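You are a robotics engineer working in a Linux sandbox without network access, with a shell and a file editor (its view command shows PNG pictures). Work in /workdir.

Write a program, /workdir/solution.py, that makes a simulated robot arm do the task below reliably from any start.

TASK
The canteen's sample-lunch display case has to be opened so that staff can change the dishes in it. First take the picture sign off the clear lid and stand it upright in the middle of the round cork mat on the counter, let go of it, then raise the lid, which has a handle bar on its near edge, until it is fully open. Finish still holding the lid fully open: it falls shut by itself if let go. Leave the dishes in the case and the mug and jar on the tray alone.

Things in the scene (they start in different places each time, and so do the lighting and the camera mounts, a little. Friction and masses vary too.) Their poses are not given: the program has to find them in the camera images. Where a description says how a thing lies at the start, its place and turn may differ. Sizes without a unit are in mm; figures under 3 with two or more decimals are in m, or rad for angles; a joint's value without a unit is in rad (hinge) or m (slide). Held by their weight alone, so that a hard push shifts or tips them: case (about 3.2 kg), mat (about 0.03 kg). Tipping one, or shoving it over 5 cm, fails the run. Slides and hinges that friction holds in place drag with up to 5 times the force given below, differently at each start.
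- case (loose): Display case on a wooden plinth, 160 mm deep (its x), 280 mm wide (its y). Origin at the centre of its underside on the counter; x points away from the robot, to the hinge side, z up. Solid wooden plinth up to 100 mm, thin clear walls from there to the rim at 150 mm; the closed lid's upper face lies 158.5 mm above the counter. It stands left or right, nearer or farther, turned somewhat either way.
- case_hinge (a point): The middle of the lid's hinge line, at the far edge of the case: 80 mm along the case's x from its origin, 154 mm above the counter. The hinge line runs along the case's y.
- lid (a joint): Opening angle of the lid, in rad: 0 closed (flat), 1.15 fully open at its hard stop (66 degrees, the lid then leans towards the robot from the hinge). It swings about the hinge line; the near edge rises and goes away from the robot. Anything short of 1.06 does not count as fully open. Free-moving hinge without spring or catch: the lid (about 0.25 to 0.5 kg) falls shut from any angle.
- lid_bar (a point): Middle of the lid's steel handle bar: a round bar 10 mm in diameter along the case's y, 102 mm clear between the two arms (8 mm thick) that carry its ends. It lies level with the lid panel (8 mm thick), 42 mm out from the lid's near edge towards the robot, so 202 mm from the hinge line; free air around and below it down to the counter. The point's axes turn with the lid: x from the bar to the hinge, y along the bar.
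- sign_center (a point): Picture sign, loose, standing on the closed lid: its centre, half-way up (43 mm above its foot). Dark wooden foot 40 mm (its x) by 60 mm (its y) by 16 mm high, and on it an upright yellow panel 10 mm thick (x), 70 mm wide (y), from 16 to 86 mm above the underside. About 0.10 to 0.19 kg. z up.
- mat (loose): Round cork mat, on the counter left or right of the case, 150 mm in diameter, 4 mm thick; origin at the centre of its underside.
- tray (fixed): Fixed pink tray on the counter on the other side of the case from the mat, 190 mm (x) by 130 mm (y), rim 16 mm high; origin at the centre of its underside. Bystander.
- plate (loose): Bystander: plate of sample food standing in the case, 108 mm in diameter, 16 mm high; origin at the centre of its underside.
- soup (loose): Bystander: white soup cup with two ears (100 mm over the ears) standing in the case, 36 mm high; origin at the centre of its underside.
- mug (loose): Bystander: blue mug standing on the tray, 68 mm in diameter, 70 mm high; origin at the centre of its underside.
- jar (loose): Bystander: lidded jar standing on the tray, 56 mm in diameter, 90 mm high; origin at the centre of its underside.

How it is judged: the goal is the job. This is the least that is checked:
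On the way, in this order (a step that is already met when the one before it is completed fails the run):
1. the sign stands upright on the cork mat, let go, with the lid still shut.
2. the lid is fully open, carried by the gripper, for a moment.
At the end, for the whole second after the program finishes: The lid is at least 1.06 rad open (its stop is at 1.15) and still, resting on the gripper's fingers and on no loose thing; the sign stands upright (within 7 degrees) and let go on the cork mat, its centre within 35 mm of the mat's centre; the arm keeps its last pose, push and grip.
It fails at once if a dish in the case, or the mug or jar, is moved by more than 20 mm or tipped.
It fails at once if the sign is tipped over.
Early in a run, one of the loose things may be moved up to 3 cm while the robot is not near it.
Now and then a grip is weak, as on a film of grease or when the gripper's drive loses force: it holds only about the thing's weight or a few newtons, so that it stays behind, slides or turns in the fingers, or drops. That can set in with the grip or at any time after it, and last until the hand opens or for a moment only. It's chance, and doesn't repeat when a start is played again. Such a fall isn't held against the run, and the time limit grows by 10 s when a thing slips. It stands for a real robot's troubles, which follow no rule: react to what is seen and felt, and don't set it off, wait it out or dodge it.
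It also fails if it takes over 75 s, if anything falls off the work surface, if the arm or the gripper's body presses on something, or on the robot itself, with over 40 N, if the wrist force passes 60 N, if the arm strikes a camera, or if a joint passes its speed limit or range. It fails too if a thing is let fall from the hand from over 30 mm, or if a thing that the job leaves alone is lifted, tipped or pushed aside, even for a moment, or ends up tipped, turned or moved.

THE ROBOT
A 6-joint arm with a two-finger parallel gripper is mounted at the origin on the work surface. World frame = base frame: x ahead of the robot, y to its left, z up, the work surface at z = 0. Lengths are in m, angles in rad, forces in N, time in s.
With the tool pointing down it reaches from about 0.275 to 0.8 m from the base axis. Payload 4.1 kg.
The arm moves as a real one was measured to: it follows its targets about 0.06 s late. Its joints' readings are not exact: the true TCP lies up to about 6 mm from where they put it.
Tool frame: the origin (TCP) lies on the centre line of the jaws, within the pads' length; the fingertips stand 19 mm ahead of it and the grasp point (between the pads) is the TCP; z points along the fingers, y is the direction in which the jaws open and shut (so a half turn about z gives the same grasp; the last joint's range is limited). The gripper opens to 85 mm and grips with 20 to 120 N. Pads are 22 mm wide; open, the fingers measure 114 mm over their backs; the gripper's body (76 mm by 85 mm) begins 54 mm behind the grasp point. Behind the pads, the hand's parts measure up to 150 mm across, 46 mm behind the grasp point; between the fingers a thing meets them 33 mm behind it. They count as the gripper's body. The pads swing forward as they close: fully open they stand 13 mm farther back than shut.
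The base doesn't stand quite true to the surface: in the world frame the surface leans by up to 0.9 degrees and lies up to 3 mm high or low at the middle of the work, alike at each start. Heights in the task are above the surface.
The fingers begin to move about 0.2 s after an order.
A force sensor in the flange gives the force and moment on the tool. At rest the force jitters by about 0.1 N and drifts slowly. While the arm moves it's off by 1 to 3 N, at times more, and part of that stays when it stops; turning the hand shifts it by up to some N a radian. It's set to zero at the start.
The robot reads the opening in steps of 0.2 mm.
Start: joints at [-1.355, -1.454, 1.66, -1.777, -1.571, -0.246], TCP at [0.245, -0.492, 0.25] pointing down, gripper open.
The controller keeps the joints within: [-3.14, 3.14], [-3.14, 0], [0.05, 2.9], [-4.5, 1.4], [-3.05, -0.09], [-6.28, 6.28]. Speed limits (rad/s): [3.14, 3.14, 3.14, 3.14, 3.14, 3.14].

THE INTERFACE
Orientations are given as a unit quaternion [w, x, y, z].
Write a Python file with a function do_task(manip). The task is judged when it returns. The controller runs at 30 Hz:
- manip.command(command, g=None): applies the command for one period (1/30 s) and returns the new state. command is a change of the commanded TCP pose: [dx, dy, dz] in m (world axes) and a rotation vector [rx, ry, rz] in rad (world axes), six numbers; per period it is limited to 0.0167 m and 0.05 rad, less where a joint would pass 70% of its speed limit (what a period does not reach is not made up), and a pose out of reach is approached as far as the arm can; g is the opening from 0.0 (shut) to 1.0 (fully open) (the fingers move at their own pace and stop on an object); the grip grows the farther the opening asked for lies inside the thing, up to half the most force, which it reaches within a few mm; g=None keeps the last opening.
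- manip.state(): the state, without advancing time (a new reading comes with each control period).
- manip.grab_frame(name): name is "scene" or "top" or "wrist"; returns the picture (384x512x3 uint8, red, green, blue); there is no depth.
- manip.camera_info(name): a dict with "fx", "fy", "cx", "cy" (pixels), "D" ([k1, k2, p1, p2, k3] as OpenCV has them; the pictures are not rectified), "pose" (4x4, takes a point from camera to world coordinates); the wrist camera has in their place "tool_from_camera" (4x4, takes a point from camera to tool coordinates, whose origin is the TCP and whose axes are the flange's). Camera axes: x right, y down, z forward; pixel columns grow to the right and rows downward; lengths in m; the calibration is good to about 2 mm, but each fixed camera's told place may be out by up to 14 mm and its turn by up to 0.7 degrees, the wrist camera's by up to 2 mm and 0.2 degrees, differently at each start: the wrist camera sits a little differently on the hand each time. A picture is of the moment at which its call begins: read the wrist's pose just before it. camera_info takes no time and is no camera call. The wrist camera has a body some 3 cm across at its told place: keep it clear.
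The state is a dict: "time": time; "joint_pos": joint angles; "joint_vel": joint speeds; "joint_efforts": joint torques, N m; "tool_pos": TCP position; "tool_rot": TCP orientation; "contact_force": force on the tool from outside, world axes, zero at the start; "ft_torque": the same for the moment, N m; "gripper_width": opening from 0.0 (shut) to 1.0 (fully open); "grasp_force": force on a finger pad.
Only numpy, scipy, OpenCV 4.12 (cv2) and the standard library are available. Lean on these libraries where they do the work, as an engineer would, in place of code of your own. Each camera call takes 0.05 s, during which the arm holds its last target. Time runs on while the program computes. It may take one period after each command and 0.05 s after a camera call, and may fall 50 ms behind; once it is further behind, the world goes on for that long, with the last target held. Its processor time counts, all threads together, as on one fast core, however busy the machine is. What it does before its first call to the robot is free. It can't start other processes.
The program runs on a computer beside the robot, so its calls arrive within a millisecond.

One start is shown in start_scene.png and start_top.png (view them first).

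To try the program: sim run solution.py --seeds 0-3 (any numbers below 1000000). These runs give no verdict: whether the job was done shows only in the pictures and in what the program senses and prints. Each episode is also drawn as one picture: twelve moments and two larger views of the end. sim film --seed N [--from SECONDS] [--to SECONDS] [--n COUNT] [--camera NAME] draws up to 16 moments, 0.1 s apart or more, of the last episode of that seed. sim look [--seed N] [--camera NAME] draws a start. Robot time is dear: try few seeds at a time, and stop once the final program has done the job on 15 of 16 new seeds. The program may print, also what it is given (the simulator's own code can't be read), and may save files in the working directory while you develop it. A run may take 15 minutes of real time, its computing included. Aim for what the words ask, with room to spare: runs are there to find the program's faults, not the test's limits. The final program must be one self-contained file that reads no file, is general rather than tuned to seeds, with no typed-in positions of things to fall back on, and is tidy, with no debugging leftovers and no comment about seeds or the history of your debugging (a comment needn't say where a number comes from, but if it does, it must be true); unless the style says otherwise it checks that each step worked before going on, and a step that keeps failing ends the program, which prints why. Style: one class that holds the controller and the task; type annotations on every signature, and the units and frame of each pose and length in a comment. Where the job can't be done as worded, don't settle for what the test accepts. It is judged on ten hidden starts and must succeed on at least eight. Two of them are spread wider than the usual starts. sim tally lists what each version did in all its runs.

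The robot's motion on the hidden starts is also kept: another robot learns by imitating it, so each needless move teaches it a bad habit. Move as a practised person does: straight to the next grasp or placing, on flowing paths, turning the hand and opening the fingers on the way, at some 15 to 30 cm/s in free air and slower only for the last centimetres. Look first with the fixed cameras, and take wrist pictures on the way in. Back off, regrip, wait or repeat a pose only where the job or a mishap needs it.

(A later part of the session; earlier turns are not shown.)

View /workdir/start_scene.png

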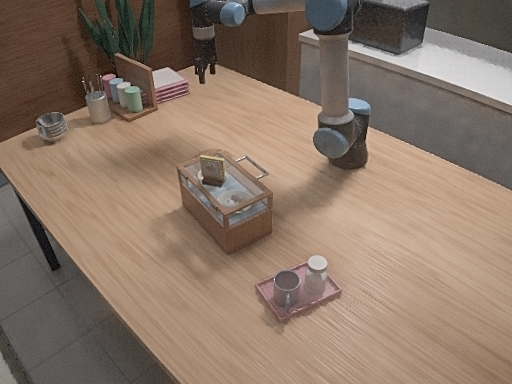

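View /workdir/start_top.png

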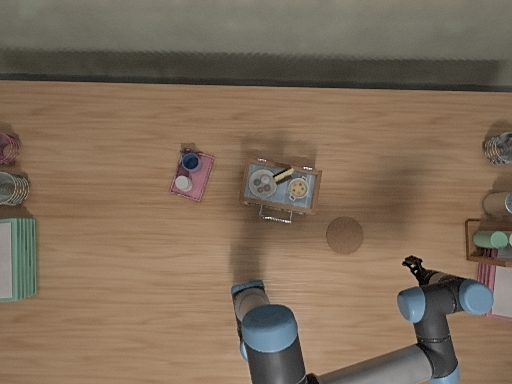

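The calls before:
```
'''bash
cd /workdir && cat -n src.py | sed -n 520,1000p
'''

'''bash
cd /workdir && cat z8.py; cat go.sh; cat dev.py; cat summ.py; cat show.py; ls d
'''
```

```text
   520	        """Commands a world pose for one period, and does one piece of pending picture work."""
   521	        change = difference(pose, self.target)
   522	        change /= max(1.0, np.linalg.norm(change[:3]) / 0.0165, np.linalg.norm(change[3:]) / 0.049)
   523	        self.steady_force += 0.15 * self._jolt()
   524	        self.state = self.manip.command(change, self.gap / FULL_GAP)
   525	        self.target = moved(self.target, change[:3], change[3:])
   526	        if self.jobs:
   527	            self.jobs.pop(0)()
   528	
   529	    def _hold(self, seconds: float, done: Callable[[], bool] = lambda: False) -> bool:
   530	        """Stands still until `done`, for at most `seconds`; tells whether it was done."""
   531	        for period in range(round(seconds / PERIOD)):
   532	            if done():
   533	                return True
   534	            self._step(self.target)
   535	            if period == 4 and np.linalg.norm(self.state["tool_pos"] - self.target[:3, 3]) > 0.002:
   536	                self.target = self._tool()  # the controller has shortened some command
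   537	        return done()
   538	
   539	    def _set_gap(self, gap: float) -> None:
   540	        """Orders a finger gap (m) from the next period on."""
   541	        self.gap = gap
   542	
   543	    def _open(self, gap: float) -> None:
   544	        """Opens the fingers to `gap` (m) and waits until they are nearly there."""
   545	        self.gap = gap
   546	        if not self._hold(1.5, lambda: self._width() > gap - 0.009):
   547	            raise RuntimeError("the fingers do not open")
   548	
   549	    def _pinch(self, gap: float) -> bool:
   550	        """Closes the fingers to `gap` (m); tells whether they hold something firmly."""
   551	        self.gap = gap
   552	        return self._hold(0.9, lambda: self.state["grasp_force"] > 12.0)
   553	
   554	    def _glide(self, goal: Callable[[], Array], vias: Sequence[tuple[Array, float]] = (),
   555	               straight: tuple[float, float] = (0.0, 0.0), events: Sequence[tuple[float, Callable[[], None]]] = (),
   556	               trouble: Callable[[float], bool] = lambda left: False, feel: float = 0.0) -> str:
   557	        """Moves in one sweep to `goal`, a world pose of the tool that pictures on the way may revise.
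   558	
   559	        vias: world points (m) to pass, each with how far (m) its corner is cut back.
   560	        straight: lengths (m) at the start and the end over which the hand does not turn.
   561	        events: actions, each due when so much of the path (m) is left or, if negative, is done.
   562	        trouble: given the length left (m), tells whether to brake to a halt.
   563	        feel: length (m) at the end that is crept, expecting to touch down.
   564	        Returns "arrived", "halted", "touched" or "bumped".
   565	        """
   566	        start, end = self.target, goal()
   567	        points = rounded_path([start[:3, 3], *(via for via, _ in vias), end[:3, 3]], [cut for _, cut in vias])
   568	        course, stations = timed_course(points, difference(end, start)[3:], straight, feel)
   569	        due = sorted(((mark if mark >= 0 else max(course[0, 6] + mark, 0.0), act) for mark, act in events),
   570	                     key=lambda event: -event[0])
   571	        clock, pace, halting = 0.0, 1.0, False
   572	        rough, smooth = np.zeros(6), np.zeros(6)  # the goal's revision (m, rad; world axes), filtered once and twice
   573	        while True:
   574	            clock += pace
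   575	            station = np.interp(clock, np.arange(len(stations)), stations)
   576	            index = min(int(station), len(course) - 2)
   577	            row = course[index] + (station - index) * (course[index + 1] - course[index])
   578	            left, revision = row[6], smooth.copy() if halting else difference(goal(), end)
   579	            rough += 0.3 * (revision - rough)
   580	            smooth += 0.3 * (rough - smooth)
   581	            self._step(moved(moved(start, row[:3], row[3:6]), smooth[:3], smooth[3:]))
   582	
   583	            jolt = self._jolt()
   584	            touched = feel > 0 and left < 0.05 and jolt[2] > (2.0 if left < feel + 0.005 else 6.0)
   585	            if touched or np.linalg.norm(jolt) > BUMP:
   586	                self._step(moved(self._tool(), 0.0002 * jolt / np.linalg.norm(jolt)))
   587	                return "touched" if touched else "bumped"
   588	
   589	            # Slow down while a revision is large for the way that is left, and where a joint has to hurry.
   590	            halting = halting or trouble(left)
   591	            owed = np.linalg.norm((revision - smooth) * (1, 1, 1, 0.05, 0.05, 0.05))
   592	            wanted = min(1.0, ((0.002 + 0.2 * left) / (owed + 1e-9)) ** 2, max(self.state["joint_pos"][2] / 0.7, 0.2),
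   593	                         pace * JOINT_SPEED / (np.abs(self.state["joint_vel"]).max() + 1e-9))
   594	            pace += 0.4 * ((0.0 if halting else max(wanted, 0.05)) - pace)
   595	            if halting:
   596	                if pace < 0.1:
   597	                    return "halted"
   598	            elif due and not self.jobs and left <= due[0][0] + 1e-6:
   599	                due.pop(0)[1]()
   600	            elif clock >= len(stations) - 1 and owed < 0.0005 and not self.jobs:
   601	                return "arrived"
   602	
   603	    def _case_distance(self, points: Array) -> Array:
   604	        """Distance (m) of world points (m) from the shut case with its handle."""
   605	        local = apply(np.linalg.inv(self.case), points)
   606	        return np.min([np.linalg.norm(local - np.clip(local, low, high), axis=-1)
   607	                       for low, high in (*CASE_BOXES, HANDLE_BOX)], axis=0)
   608	
   609	    def _clear(self, tool: Array, gap: float) -> bool:
   610	        """Whether a world pose of the tool, with a finger gap (m), is within easy reach and clear of the case."""
   611	        balls = hand_balls(gap, math.acos(min(-tool[2, 2], 1.0)))
   612	        wrist = np.linalg.norm(apply(tool, (0, 0, -WRIST_LENGTH))[:2])
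   613	        return 0.29 < wrist < 0.84 and bool(np.all(self._case_distance(apply(tool, balls[:, :3])) > balls[:, 3]))
   614	
   615	    def _on_lid(self, point: Array, margin: float) -> bool:
   616	        """Whether a world point (m) is above the shut lid, at least `margin` (m) inside its edges."""
   617	        local = apply(np.linalg.inv(self.case), point)
   618	        return local[2] > LID_TOP / 2 and bool(np.all(abs(local[:2]) < LID_HALF - margin))
   619	
   620	    # ------------------------------------------------------------ looking
   621	
   622	    def _shoot(self, name: str) -> Shot:
   623	        """A picture with its intrinsics, the world poses of camera and tool, and the hand's boxes if in view."""
   624	        info = self.manip.camera_info(name)
   625	        self.state = self.manip.state()
   626	        tool, wrist = self._tool(), name == "wrist"
   627	        return {"K": np.array([[info["fx"], 0, info["cx"]], [0, info["fy"], info["cy"]], [0, 0, 1]]),
   628	                "D": np.asarray(info["D"], float),
   629	                "pose": tool @ pose_of(self.camera_offset) @ info["tool_from_camera"] if wrist else info["pose"],
   630	                "tool": tool,
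   631	                "solids": [(tool, hand_boxes(self._width()))] if wrist else [],
   632	                "rgb": self.manip.grab_frame(name)}
   633	
   634	    def _look(self, *readers: Callable[[Shot], None]) -> None:
   635	        """Takes a wrist picture; the first reader gets it now, the others in the coming periods."""
   636	        shot = self._shoot("wrist")
   637	        readers[0](shot)
   638	        self.jobs += [functools.partial(reader, shot) for reader in readers[1:]]
   639	
   640	    def _sign_solid(self, shot: Shot) -> Solid:
   641	        """The sign as something that hides other things in a picture."""
   642	        return (self.sign if self.held is None else shot["tool"] @ self.held), SIGN_BOXES
   643	
   644	    def _read_case(self, shot: Shot) -> None:
   645	        """Measures the shut case: a wide search from above the first time, then only small corrections."""
   646	        solids = [self._sign_solid(shot)]
   647	        if "case" in self.confirmed:
   648	            offsets = 0.004 * np.array([(0, 0, 0), (1, 0, 0), (-1, 0, 0), (0, 1, 0), (0, -1, 0)])
   649	            guesses, spread = [self.case @ pose_of(offset) for offset in offsets], (0.003,) * 5 + (0.004,)
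   650	        else:
   651	            guess, score = find_case_frame(shot, self.case, 0.07, solids)
   652	            DBG('case acquire', score)
   653	            if score < 0.25:
   654	                return
   655	            guesses, spread = [guess], (0.005, 0.005, 0.005, 0.008, 0.008, 0.05)
   656	        pose, share, count = best_fit(shot, guesses, spread, CASE_OUTLINE, CASE_BOXES, solids)
   657	        DBG('case', share, count, pose)
   658	        if share > 0.6 and count > 80:
   659	            self.case = pose
   660	            self.confirmed |= {"case", "bar"}
   661	
   662	    def _read_sign(self, shot: Shot) -> None:
   663	        """Measures the upright sign near where it is believed to stand."""
   664	        place = self.sign[:3, 3].copy()
   665	        if place[2] > LID_TOP / 2:
   666	            place[2] = apply(self.case, (0, 0, LID_TOP))[2]
   667	        guess, score = find_sign(shot, place, 0.06, yaw_of(self.sign) + np.radians(np.arange(-20, 21, 5)))
   668	        guesses = [guess @ pose_of((0, along, 0)) for along in (0.0, -0.007, 0.007, -0.014, 0.014)]
   669	        spread = (0.005, 0.005, 0.001, 0.005, 0.005, 0.1)
   670	        pose, share, count = best_fit(shot, guesses, spread, SIGN_OUTLINE, SIGN_BOXES, [])
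   671	        DBG('sign', score, share, count, pose)
   672	        if score > 8 and share > 0.55 and count > 80:
   673	            self.sign = pose
   674	            self.confirmed.add("sign")
   675	
   676	    def _read_mat(self, shot: Shot) -> None:
   677	        """Measures the mat near where it is believed to lie."""
   678	        solids = [self._sign_solid(shot), (self.case, CASE_BOXES)]
   679	        guess, score = find_mat(shot, self.mat[:3, 3], (0.06, 0.06), solids)
   680	        spread = (0.005, 0.005, 0.003, 0.004, 0.004, 0.001)
   681	        pose, share, count = fit_outline(shot, guess, spread, MAT_OUTLINE, [], solids)
   682	        DBG('mat', score, share, count, pose)
   683	        if score > 0.15 and share > 0.35 and count > 50:
   684	            self.mat = pose
   685	
   686	    def _fit_held(self, shot: Shot, slides: Sequence[float], turns: Sequence[float],
   687	                  spread: Sequence[float]) -> tuple[Array, float]:
   688	        """The sign's apparent pose in the tool frame, tried slid (m) and turned (rad) in the pads; and a score."""
   689	        guesses = [shot["tool"] @ pose_of((0, 0, slide), (0, turn, 0)) @ self.held @ self.held_bias
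   690	                   for slide in slides for turn in turns]
   691	        pose, share, _ = best_fit(shot, guesses, spread, SIGN_OUTLINE, SIGN_BOXES, [], np.linalg.inv(self.held)[:3, 3])
   692	        DBG('held', len(guesses), share, np.linalg.inv(shot["tool"]) @ pose)
   693	        return np.linalg.inv(shot["tool"]) @ pose, share
   694	
   695	    def _read_grip(self, shot: Shot) -> None:
   696	        """Notes how the sign looks when just gripped. The pads centre it, so any offset across is the camera's."""
   697	        self.held_bias = np.eye(4)
   698	        seen, share = self._fit_held(shot, (0.0, -0.003, 0.003), (0.0,), (0.0015, 0.003, 0.001, 0.002, 0.002, 0.002))
   699	        if share > 0.6:
   700	            self.camera_offset[1] -= seen[1, 3]
   701	            seen[1, 3] = 0.0
   702	            self.held_bias = np.linalg.inv(self.held) @ seen
   703	
   704	    def _read_held(self, shot: Shot) -> None:
   705	        """Measures whether the sign has slid between the pads or, if that does not fit, has turned as well."""
   706	        seen, share = self._fit_held(shot, (0.0, 0.006, 0.012), (0.0,), (0.0002, 0.0002, 0.006, 0.002, 0.002, 0.002))
   707	        if share < 0.6:
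   708	            seen, share = self._fit_held(shot, (0.0, 0.008, 0.016, 0.024, 0.032), (-0.12, 0.0, 0.12),
   709	                                         (0.0005, 0.0002, 0.006, 0.03, 0.002, 0.002))
   710	        held = seen @ np.linalg.inv(self.held_bias)
   711	        change = abs(difference(held, self.held))
   712	        if share > 0.6 and (change[2] > 0.004 or change[4] > 0.045):
   713	            self.held = held
   714	            DBG('HELD CHANGED', held)
   715	
   716	    # ------------------------------------------------------------ the task
   717	
   718	    def run(self) -> None:
   719	        """Does the job, or prints why it could not."""
   720	        step: Optional[Step] = self._survey
   721	        try:
   722	            while step is not None:
   723	                DBG('STEP', step.__name__)
   724	                step = step()
   725	        except RuntimeError as error:
   726	            print(f"Giving up: {error}.")
   727	
   728	    def _retry(self, reason: str, step: Step) -> Step:
   729	        """Reports a setback and returns the step that mends it, unless it keeps happening."""
   730	        self.setbacks[reason] = self.setbacks.get(reason, 0) + 1
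   731	        if self.setbacks[reason] >= TRIES:
   732	            raise RuntimeError(f"{reason} ({TRIES} times)")
   733	        print(f"At {self.state['time']:.1f} s {reason}.")
   734	        self.jobs.clear()
   735	        return step
   736	
   737	    def _survey(self) -> Step:
   738	        """Finds the case, the sign and the mat roughly, from the top camera."""
   739	        shot = self._shoot("top")
   740	        ahead = np.array([0.53, 0.0, 0.0])  # world, m: the middle of the arm's reach, about which all is searched
   741	        self.case, case_score = find_case_window(shot, ahead, (0.35, 0.48))
   742	        lid_centre = apply(self.case, (0, 0, LID_TOP))
   743	        self.sign, sign_score = find_sign(shot, lid_centre, 0.14, np.radians(np.arange(0, 180, 7.5)))
   744	        self.mat, mat_score = find_mat(shot, ahead, (0.33, 0.58), [(self.case, CASE_BOXES)])
   745	        DBG('survey', case_score, sign_score, mat_score, self.case, self.sign, self.mat)
   746	        if case_score < 0.3 or sign_score < 3.0 or mat_score < 0.2:
   747	            return self._retry("the top camera does not show the case, the sign and the mat", self._survey)
   748	        return self._reach_sign
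   749	
   750	    def _panel_grip(self, flip: float) -> Array:
   751	        """World pose of the tool astride the upright sign's panel, one (1) or the other (-1) way round."""
   752	        return hand_down(apply(self.sign, (0, 0, GRIP_HEIGHT)), yaw_of(self.sign) + flip * math.pi / 2)
   753	
   754	    def _turning(self, choice: tuple[float, float]) -> float:
< truncated lines 236-253 >
....05)], (0.0, 0.10),
   773	                              [(0.19, look), (0.13, look), (0.088, look), close],
   774	                              lambda left: left < 0.075 and not self.jobs and not self.confirmed >= {"case", "sign"})
   775	        if outcome == "halted":  # the pictures on the move did not do: take a still one
   776	            self._hold(0.1)
   777	            look()
   778	            self._hold(PERIOD)
   779	            if self.confirmed >= {"case", "sign"}:
   780	                outcome = self._glide(goal, [(goal()[:3, 3] + (0, 0, 0.05), 0.01)], (0.0, 0.05), [close])
   781	        if outcome != "arrived":
   782	            return self._retry("the sign is not where it was seen", self._search_sign)
   783	        self.held = np.linalg.inv(hand_down((0, 0, GRIP_HEIGHT), flip * math.pi / 2))
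   784	        return self._grip_sign
   785	
   786	    def _grip_sign(self) -> Step:
   787	        """Closes the fingers on the panel."""
   788	        if self._pinch(PANEL_PINCH):
   789	            self._hold(PERIOD)
   790	            self._look(self._read_grip)
   791	            return self._carry_sign
   792	        if self._empty():
   793	            return self._retry("the fingers missed the sign", self._search_sign)
   794	        self._open(0.025)
   795	        return self._retry("the grip on the sign is weak", self._grip_sign)
   796	
   797	    def _carry_vias(self, end: Array) -> list[tuple[Array, float]]:
   798	        """Corners (world, m) and their cuts (m) for carrying the sign to a world pose, over the case if need be."""
   799	        start = self.target[:3, 3]
   800	        sign = apply(self.target @ self.held, SIGN_OUTLINE[::8, :3])
   801	        track = np.linspace(start, end[:3, 3], 20) * (1, 1, 0) + (0, 0, LID_TOP)
   802	        floor = apply(self.case, (0, 0, LID_TOP))[2] if self._case_distance(track).min() < 0.09 else sign[:, 2].min()
   803	        high = max(start[2] + floor + 0.045 - sign[:, 2].min(), end[2, 3] + 0.04)
   804	        return [(np.r_[start[:2], high], 0.025), (np.r_[end[:2, 3], high], 0.10)]
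   805	
   806	    def _carry_sign(self) -> Step:
   807	        """Lifts the sign, watching that it comes along, and stands it in the middle of the mat."""
   808	        start, depth, firm = self.target, self.held[2, 3], self.state["grasp_force"]
   809	        heading = yaw_of(self.case) + self.side * math.pi / 2 + yaw_of(start @ self.held) - yaw_of(start)
   810	
   811	        def goal() -> Array:
   812	            return pose_of(self.mat[:3, 3] + (0, 0, MAT_TOP - 0.006), (0, 0, heading)) @ np.linalg.inv(self.held)
   813	
   814	        def supported(drift: float, margin: float) -> bool:
   815	            """Whether the sign is within `drift` (m) of where it stood, or `margin` (m) inside the lid's edges."""
   816	            here = self.target[:3, 3]
   817	            return np.linalg.norm(here[:2] - start[:2, 3]) < drift or self._on_lid(here, margin)
   818	
   819	        def trouble(left: float) -> bool:
   820	            weak = self.held[2, 3] - depth > 0.004 or self.state["grasp_force"] < 0.5 * firm
   821	            return self._empty() or (weak and supported(0.003, 0.055))
   822	
   823	        vias = self._carry_vias(goal())
   824	        check = functools.partial(self._look, self._read_held)
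   825	        look = functools.partial(self._look, self._read_held, self._read_mat)
   826	        outcome = self._glide(goal, vias, (vias[0][0][2] - start[2, 3] - 0.025, 0.08),
   827	                              [(-0.012, check), (0.21, look), (0.12, look), (0.055, look)], trouble, feel=0.009)
   828	        DBG('carry', outcome, self.target, self._tool())
   829	        if self._empty():
   830	            return self._retry("the sign fell from the fingers", self._search_sign)
   831	        if outcome == "halted" and supported(0.02, 0.02):
   832	            return self._retry("the sign slips in the fingers", self._regrip_sign)
   833	        if outcome in ("halted", "bumped"):
   834	            return self._retry("carrying the sign was interrupted", self._carry_sign)
   835	        self._open(BAR_GAP)
   836	        self.sign, self.held = self._tool() @ self.held, None
   837	        self.confirmed.discard("sign")
   838	        return self._reach_bar
   839	
   840	    def _regrip_sign(self) -> Step:
   841	        """Sets the slipping sign straight down on the level it was lifted from, and takes a fresh grip."""
   842	        self._look(self._read_held)
   843	        sign = self.target @ self.held
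   844	        self.sign = pose_of(np.r_[sign[:2, 3], self.sign[2, 3]], (0, 0, yaw_of(sign)))
   845	        self._glide(lambda: moved(self.sign, (0, 0, -0.003)) @ np.linalg.inv(self.held),
   846	                    trouble=lambda left: self._empty(), feel=0.008)
   847	        if self._empty():
   848	            return self._retry("the sign fell from the fingers", self._search_sign)
   849	        self._open(0.03)
   850	        flip = math.copysign(1.0, wrapped(yaw_of(self.target) - yaw_of(self.sign)))
   851	        if self._glide(lambda: self._panel_grip(flip)) != "arrived":
   852	            return self._retry("the sign is not where it was set down", self._search_sign)
   853	        self.held = np.linalg.inv(self._panel_grip(flip)) @ self.sign
   854	        return self._grip_sign
   855	
   856	    def _sign_offset(self) -> float:
   857	        """Level distance (m) of the sign from the mat's centre."""
   858	        return float(np.linalg.norm(self.sign[:2, 3] - self.mat[:2, 3]))
   859	
   860	    def _sign_placed(self) -> bool:
   861	        """Whether the sign was seen standing in the middle of the mat."""
   862	        return "sign" in self.confirmed and self.sign[2, 2] > 0.99 and self._sign_offset() < 0.02
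   863	
   864	    def _search_sign(self) -> Step:
   865	        """Rises to look for the sign wherever it has got to, and decides what has to be done with it."""
   866	        if self.held is not None:
   867	            self.sign, self.held = self._tool() @ self.held, None
   868	        self._open(max(self.gap, BAR_GAP))
   869	        view = hand_down(np.r_[self.sign[:2, 3], 0.33], math.atan2(self.target[1, 1], self.target[0, 1]) + math.pi / 2)
   870	        if np.linalg.norm(view[:3, 3] - self.target[:3, 3]) < 0.03:  # already tried from here: look from another side
   871	            self._glide(lambda: moved(view, turn=(0, 0, math.copysign(2.3, self.state["joint_pos"][5]))))
   872	        else:
   873	            back = apply(self.target, (0, 0, -0.06))
   874	            vias = [(back, 0.02), (np.r_[back[:2], 0.28], 0.06)] if back[2] < 0.25 else []
   875	            self._glide(lambda: view, vias, (0.06, 0.0), [(-0.06, functools.partial(self._set_gap, FULL_GAP))])
   876	        self._hold(0.1)
   877	        shot = self._shoot("wrist")
   878	        self._read_case(shot)
   879	        floors = [np.r_[view[:2, 3], self.mat[2, 3] + MAT_TOP / 2]]
   880	        if self._on_lid(view[:3, 3], -0.15):
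   881	            floors.append(np.r_[view[:2, 3], apply(self.case, (0, 0, LID_TOP))[2]])
   882	        pose, score = find_stray_sign(shot, floors, [(self.case, CASE_BOXES)])
   883	        DBG('stray', score, pose)
   884	        if score < 0.65:
   885	            if score > 0.25:  # a glimpse: look again from nearer to it
   886	                self.sign[:2, 3] = 0.3 * view[:2, 3] + 0.7 * pose[:2, 3]
   887	            return self._retry("the sign cannot be seen", self._search_sign)
   888	        self.sign = pose
   889	        self.confirmed.add("sign")
   890	        self._read_mat(shot)
   891	        if self._sign_placed():
   892	            return self._reach_bar
   893	        if pose[2, 2] > 0.98 and all(self._clear(self._panel_grip(flip), PANEL_GAP) for flip in (-1.0, 1.0)):
   894	            return self._reach_sign
   895	        return self._retry("the sign has fallen over or stands against the case", self._rescue_sign)
   896	
   897	    def _plan_rescue(self) -> tuple[Array, Array, float]:
   898	        """World poses of the tool for taking up and setting down a stray sign, and the width gripped (m).
   899	
   900	        A fallen sign is taken with the hand leaning one way and stood on the mat with it leaning the other way.
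   901	        Where the case is in the way of that, it is first moved to the mat as it lies.
   902	        """
   903	        axis = np.cross((0, 0, 1), self.sign[:3, 2])
   904	        tipped = math.atan2(np.linalg.norm(axis), self.sign[2, 2])
   905	        fall = tipped * axis / (np.linalg.norm(axis) + 1e-9)  # rotation vector, rad, world axes
   906	        # World points (m) to grip across the panel's thickness and across its width, clear of foot, palm and floor.
   907	        points = [apply(self.sign, (0, 0, along)) + (0, 0, up)
   908	                  for along, up in (((0.058, 0.017), (0.036, 0.005)) if tipped > 0.5 else 2 * ((GRIP_HEIGHT, 0.0),))]
   909	        plans = []
   910	        for across, flip in itertools.product((0, 1), (-1, 1)):
   911	            jaws, width = flip * self.sign[:3, across], 2 * PANEL_HALF[across]
   912	            if abs(jaws[2]) > 0.45:
   913	                continue
   914	            upright = hand_down(points[across], math.atan2(jaws[1], jaws[0]) + math.pi / 2)
   915	            leaning = moved(upright, turn=fall / 2)
   916	            for yaw, stand in itertools.product(np.radians(np.arange(-160, 180, 20)), (True, False)):
   917	                turned = moved(moved(self.sign, turn=-fall * stand), turn=(0, 0, yaw))
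   918	                carry = set_on(turned, self.mat[:3, 3] + (0, 0, MAT_TOP - 0.006)) @ np.linalg.inv(self.sign)
   919	                take = leaning if stand else upright
   920	                if all(self._clear(tool, min(width + 0.038, FULL_GAP)) for tool in (take, carry @ take, carry @ leaning)):
   921	                    turning = np.linalg.norm(difference(take, self.target)[3:]) + 0.5 * abs(yaw)
   922	                    plans.append((turning + 10 * (not stand), take, carry @ take, width))
   923	        if not plans:
   924	            raise RuntimeError("the sign lies where the hand cannot take it")
   925	        return min(plans, key=lambda plan: plan[0])[1:]
   926	
   927	    def _rescue_sign(self) -> Step:
   928	        """Brings a sign that has fallen over, or stands close against the case, to the mat."""
   929	        take, put, width = self._plan_rescue()
   930	        DBG('rescue', take, put, width)
   931	        self.gap = gap = min(width + 0.038, FULL_GAP)
   932	        before = apply(take, (0, 0, -0.06))
   933	        above = np.r_[before[:2], max(before[2] + 0.03, LID_TOP + 0.06)]
   934	        outcome = self._glide(lambda: take, [(above, 0.04), (before, 0.02)], (0.0, 0.15), feel=0.002)
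   935	        if outcome == "bumped" or not self._pinch(width - 0.003):
   936	            self._open(gap)
   937	            return self._retry("the stray sign could not be gripped", self._search_sign)
   938	        self.held = np.linalg.inv(take) @ self.sign
   939	        high = max(self._carry_vias(put)[0][0][2], take[2, 3] + 0.06) + 0.03  # m, with room for the sign to swing round
   940	        vias = [(np.r_[take[:2, 3], high], 0.03), (np.r_[put[:2, 3], high], 0.03)]
   941	        outcome = self._glide(lambda: put, vias, (high - take[2, 3] - 0.04, high - put[2, 3] - 0.04),
   942	                              trouble=lambda left: self._empty(), feel=0.014)
   943	        DBG('rescue put', outcome, self.target)
   944	        if outcome == "bumped" and self.target[2, 3] > put[2, 3] + 0.03:
   945	            raise RuntimeError("the hand struck something while carrying the stray sign")
   946	        self._open(min(width + 0.024, FULL_GAP))
   947	        self._hold(0.2)
   948	        return self._search_sign
   949	
   950	    def _bar_grip(self, angle: float) -> Array:
   951	        """World pose of the tool on the bar at a lid angle (rad), leaning so that one finger is under the bar.
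   952	
   953	        The bar lies a little behind the TCP at first, as it rolls towards the fingertips while the lid turns.
   954	        """
   955	        bar = HINGE + BAR_REACH * np.array([-math.cos(angle), 0.0, math.sin(angle)])
   956	        return (self.case @ pose_of(bar, (0, -self.lean, 0))
   957	                @ hand_down((0, 0, BAR_ROLL * angle - 0.004), self.side * math.pi / 2))
   958	
   959	    def _reach_bar(self) -> Step:
   960	        """Rises off the sign, checks it, and swings round to the bar, measuring the case on the way."""
   961	        for lean in np.radians(np.arange(35, 9, -1)):  # as far as leaves the wrist well away from the arm's base
   962	            self.lean = lean
   963	            if np.linalg.norm(apply(self._bar_grip(0.0), (0, 0, -WRIST_LENGTH - 0.04))[:2]) > 0.27:
   964	                break
   965	        DBG('lean', self.lean, self.side, self.camera_offset * 1000)
   966	        before = apply(self._bar_grip(0.0), (0, 0, -0.075))
   967	        look = functools.partial(self._look, self._read_case)
   968	        vias = [(before, 0.045)]
   969	        events = [(0.135, look), (0.088, look), (0.045, look), (0.004, functools.partial(self._set_gap, BAR_PINCH))]
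   970	        sign_checked = self._sign_placed()
   971	
   972	        def check_sign() -> None:
   973	            nonlocal sign_checked
   974	            self._look(self._read_sign, self._read_mat)
   975	            sign_checked = True
   976	
   977	        def trouble(left: float) -> bool:
   978	            return (sign_checked and not self._sign_placed()) or (left < 0.075 and "bar" not in self.confirmed)
   979	
   980	        if not sign_checked:
   981	            vias.insert(0, (np.r_[self.target[:2, 3], before[2] + 0.01], 0.09))
   982	            events.append((-0.06, check_sign))
   983	        self.gap = BAR_GAP
   984	        self.confirmed.discard("bar")
   985	        outcome = self._glide(lambda: self._bar_grip(0.0), vias, (0.06, 0.06), events, trouble)
   986	        if not self._sign_placed():
   987	            return self._retry("the sign is not seen standing in the middle of the mat", self._search_sign)
   988	        if outcome != "arrived":
   989	            return self._retry("the bar is not where it was seen", self._search_case)
   990	        return self._raise_lid
   991	
   992	    def _search_case(self) -> Step:
   993	        """Backs off the bar and measures the case afresh from above."""
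   994	        self._open(BAR_GAP)
   995	        view = hand_down(apply(self.case, (-0.04, 0, 0.32)), yaw_of(self.case) + self.side * math.pi / 2)
   996	        back = apply(self.target, (0, 0, -0.07))
   997	        self._glide(lambda: view, [(back, 0.04)] if back[2] < view[2, 3] else [], (0.04, 0.0))
   998	        self._hold(0.1)
   999	        self.confirmed.discard("case")
  1000	        self._look(self._read_case)
```

```text
import os; os.environ['OPENBLAS_NUM_THREADS']='1'
from z2 import *
from multiprocessing import Pool
def flat(rgb,p):
    c=rgb.astype(np.float32); return c*(120/(c.mean(2,keepdims=True)+15))**p
def run(a):
    s,p,pen,zs=a
    d=pickle.load(open(f'd/s{s}.pkl','rb'))
    sv=[l for l in d['txt'] if ' survey 0' in l][0]; P=[parse('['+x+']') for x in re.findall(r'\[([^\]]*)\]',sv)]
    sign=parse([l for l in d['txt'] if re.search(r' sign [\d.]+ ',l)][2]); case=P[0]; ok=False
    W=[f for f in d['frames'] if f[0]=='wrist']; til=[f for f in W if Rotation.from_quat(f[1]['tool_rot'],scalar_first=True).as_matrix()[2,2]>-.92 and f[1]['tool_pos'][2]>.16][:3]
    res=[]
    for k,(n,st,i,im) in enumerate(W[:3]+til):
        sh=mk(im,i,st); sol=[(sign,SIGN_BOXES)] if k<3 else []
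        if ok:
            G=[case@pose_of(o) for o in .004*np.array([(0,0,0),(1,0,0),(-1,0,0),(0,1,0),(0,-1,0)])]; sp=(.003,.003,zs,.003,.003,.004)
        else:
            g,sc=find_case_frame(sh,case,.07,sol)
            if sc<.12: res.append(None); continue
            G=[g@pose_of(o) for o in .003*np.array([(0,0,0),(1,0,0),(-1,0,0)])]; sp=(.005,.005,zs,.005,.005,.05)
        s2={**sh,'rgb':flat(im,p)}
        F=[fit_outline(s2,g,sp,CASE_OUTLINE,CASE_BOXES,sol) for g in G]
        pose,share,n=max(F,key=lambda f:f[1]-ok*pen*1e3*np.linalg.norm((f[0]-case)[[0,2],3]))
        acc=share>.6 and n>55
        if acc: case=pose; ok=True
        res.append((case,share,sh['solids'][0][0],acc))
    if len(res)<6 or res[2] is None: return s,None
    bar=lambda c:apply(c,(-.122,0,.154)); T=res[5][2]
    return s,[r[0][2,3]*1e3 if r else 0 for r in res],[(bar(r[0])-bar(res[2][0]))@T[:3,1]*1e3 for r in res[3:]],[r[1] if r else 0 for r in res]
if __name__=='__main__':
  S=[int(f[3:-4]) for f in glob.glob('d/s*.pkl')]; S=sorted(S)
  with Pool(4) as pool:
    for p,pen,zs in [(0,0,.003),(.5,0,.003),(.75,0,.003),(.9,0,.003),(0,.02,.001),(.5,.02,.001),(.75,.02,.001),(.75,.02,.0005),(.75,0,.001)]:
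        R=[r for r in pool.map(run,[(s,p,pen,zs) for s in S]) if r[1] is not None]
        Z=np.array([r[1] for r in R]); Y=np.array([r[2] for r in R]); H=np.array([r[3] for r in R]); ss=np.array([r[0] for r in R])
        j=np.ptp(Y,axis=1)
        print(p,pen,zs,len(R),'z sd %.2f max %.1f'%(Z[:,2:].std(),abs(Z).max()),'| y spread mean %.2f top'%j.mean(),np.sort(j)[-4:],ss[np.argsort(j)[-4:]],'| last y sd %.2f max %.1f'%(Y[:,2].std(),abs(Y[:,2]).max()),'| share %.2f min3 %.2f tiltmin %.2f'%(H[:,2:].mean(),H[:,:3].max(1).min(),H[:,3:5].max(1).min()))
#!/bin/bash
# usage: go.sh seeds [extra file]
cat src.py dev.py $2 > run.py
sim run run.py --seeds $1 | tee out.txt | grep -v 'drawn\|printed:\|LOG' | cut -c1-250
python3 - <<'P'
import re,os
s=None
for l in open('out.txt'):
    m=re.match(r'seed (\d+):',l)
    if m: s=m[1]
    m=re.search(r'LOG (\S+)',l)
    if m: os.replace(m[1],f'd/s{s}.pkl')
P


# ---- development wrapper
import pickle as _pk, time as _tm
_NOW=[0.0]
def DBG(*a):
    o=[]
    for x in a:
        if isinstance(x,np.ndarray) and x.shape==(4,4): x=np.r_[x[:3,3]*1e3,np.degrees(Rotation.from_matrix(x[:3,:3]).as_euler('xyz'))]
        if isinstance(x,np.ndarray): o.append('['+' '.join('%.1f'%v for v in x)+']')
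        elif isinstance(x,(float,np.floating)): o.append('%.3f'%x)
        else: o.append(str(x))
    _TXT.append('%.2f '%_NOW[0]+' '.join(o))
_TXT=[]
class _M:
    def __init__(s,m): s.m=m; s.log=[]; s.frames=[]
    def state(s): return s.m.state()
    def camera_info(s,n): return s.m.camera_info(n)
    def command(s,c,g=None):
        r=s.m.command(c,g); s.log.append((np.array(c),g,r)); _NOW[0]=r['time']; return r
    def grab_frame(s,n):
        st=s.m.state(); i=s.m.camera_info(n); f=s.m.grab_frame(n); s.frames.append((n,st,i,f)); return f
_inner=do_task
def do_task(manip):
    m=_M(manip)
    try: _inner(m)
    finally:
        name='/workdir/d/r_%d.pkl'%(_tm.time_ns()//1000%10**11)
        _pk.dump(dict(log=m.log,frames=m.frames,txt=_TXT),open(name,'wb')); print('LOG',name)
import pickle,sys,re,numpy as np
for s in sys.argv[1:]:
    d=pickle.load(open(f'd/s{s}.pkl','rb')); T=d['txt']
    def sh(k,i): return ' '.join(l.split()[i][1:4] for l in T if l.split()[1]==k and l.split()[2]!='acquire')
    held=' '.join('%s/%s'%(l.split()[6],l.split()[7]) for l in T if l.split()[1]=='held')
    lid=np.array([[float(x) for x in re.findall(r'\[([^\]]*)\]',l)[0].split()] for l in T if l.split()[1]=='lid'])
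    print(s,'case',sh('case',2),'| sign',sh('sign',3),'| mat',sh('mat',3),'| held',held)
    gf=[x[2]['grasp_force'] for x in d['log']]
    print('    ',' '.join(l.split(' ',1)[1][:40] for l in T if l.split()[1] in('stop','end','lean','HELD')), [l.split()[2] for l in T if l.split()[1]=='carry'], 'lidF',abs(lid).max(0) if len(lid) else '', 'close',lid[0] if len(lid) else '')
import pickle,sys,numpy as np,cv2
np.set_printoptions(precision=2,suppress=True,linewidth=200)
d=pickle.load(open(f'd/s{sys.argv[1]}.pkl','rb'))
if len(sys.argv)==2: print('\n'.join(d['txt']))
elif sys.argv[2]=='f':
    im=[]
    for n,s,i,f in d['frames']:
        f=f[...,::-1].copy(); cv2.putText(f,'%.2f'%s['time'],(5,20),0,.6,(0,255,255),2); im.append(f)
    if len(sys.argv)>3: im=im[int(sys.argv[3]):int(sys.argv[4])]
    im+=[im[0]*0]*(-len(im)%4); cv2.imwrite('m.png',np.vstack([np.hstack(im[i:i+4]) for i in range(0,len(im),4)]))
else:
    for c,g,s in d['log']:
        if float(sys.argv[2])<=s['time']<=float(sys.argv[3]): print('%.2f'%s['time'],'v=%.3f'%(np.linalg.norm(c[:3])*30),s['tool_pos']*1e3,s['contact_force'],'g %.1f w %.1f f %.1f'%(g*85,s['gripper_width']*85,s['grasp_force']))
p0_1799216856049039810.pkl
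p0_1799216856076089619.pkl
p1_0.552_-0.054.pkl
p1_0.570_0.150.pkl
s0.pkl
s1.pkl
s10.pkl
s11.pkl
s12.pkl
s13.pkl
s14.pkl
s15.pkl
s16.pkl
s17.pkl
s18.pkl
s19.pkl
s2.pkl
s20.pkl
s21.pkl
s22.pkl
s23.pkl
s24.pkl
s25.pkl
s26.pkl
s27.pkl
s28.pkl
s29.pkl
s3.pkl
s30.pkl
s31.pkl
s32.pkl
s33.pkl
s34.pkl
s35.pkl
s36.pkl
s6.pkl
s7.pkl
s8.pkl
s9.pkl
```

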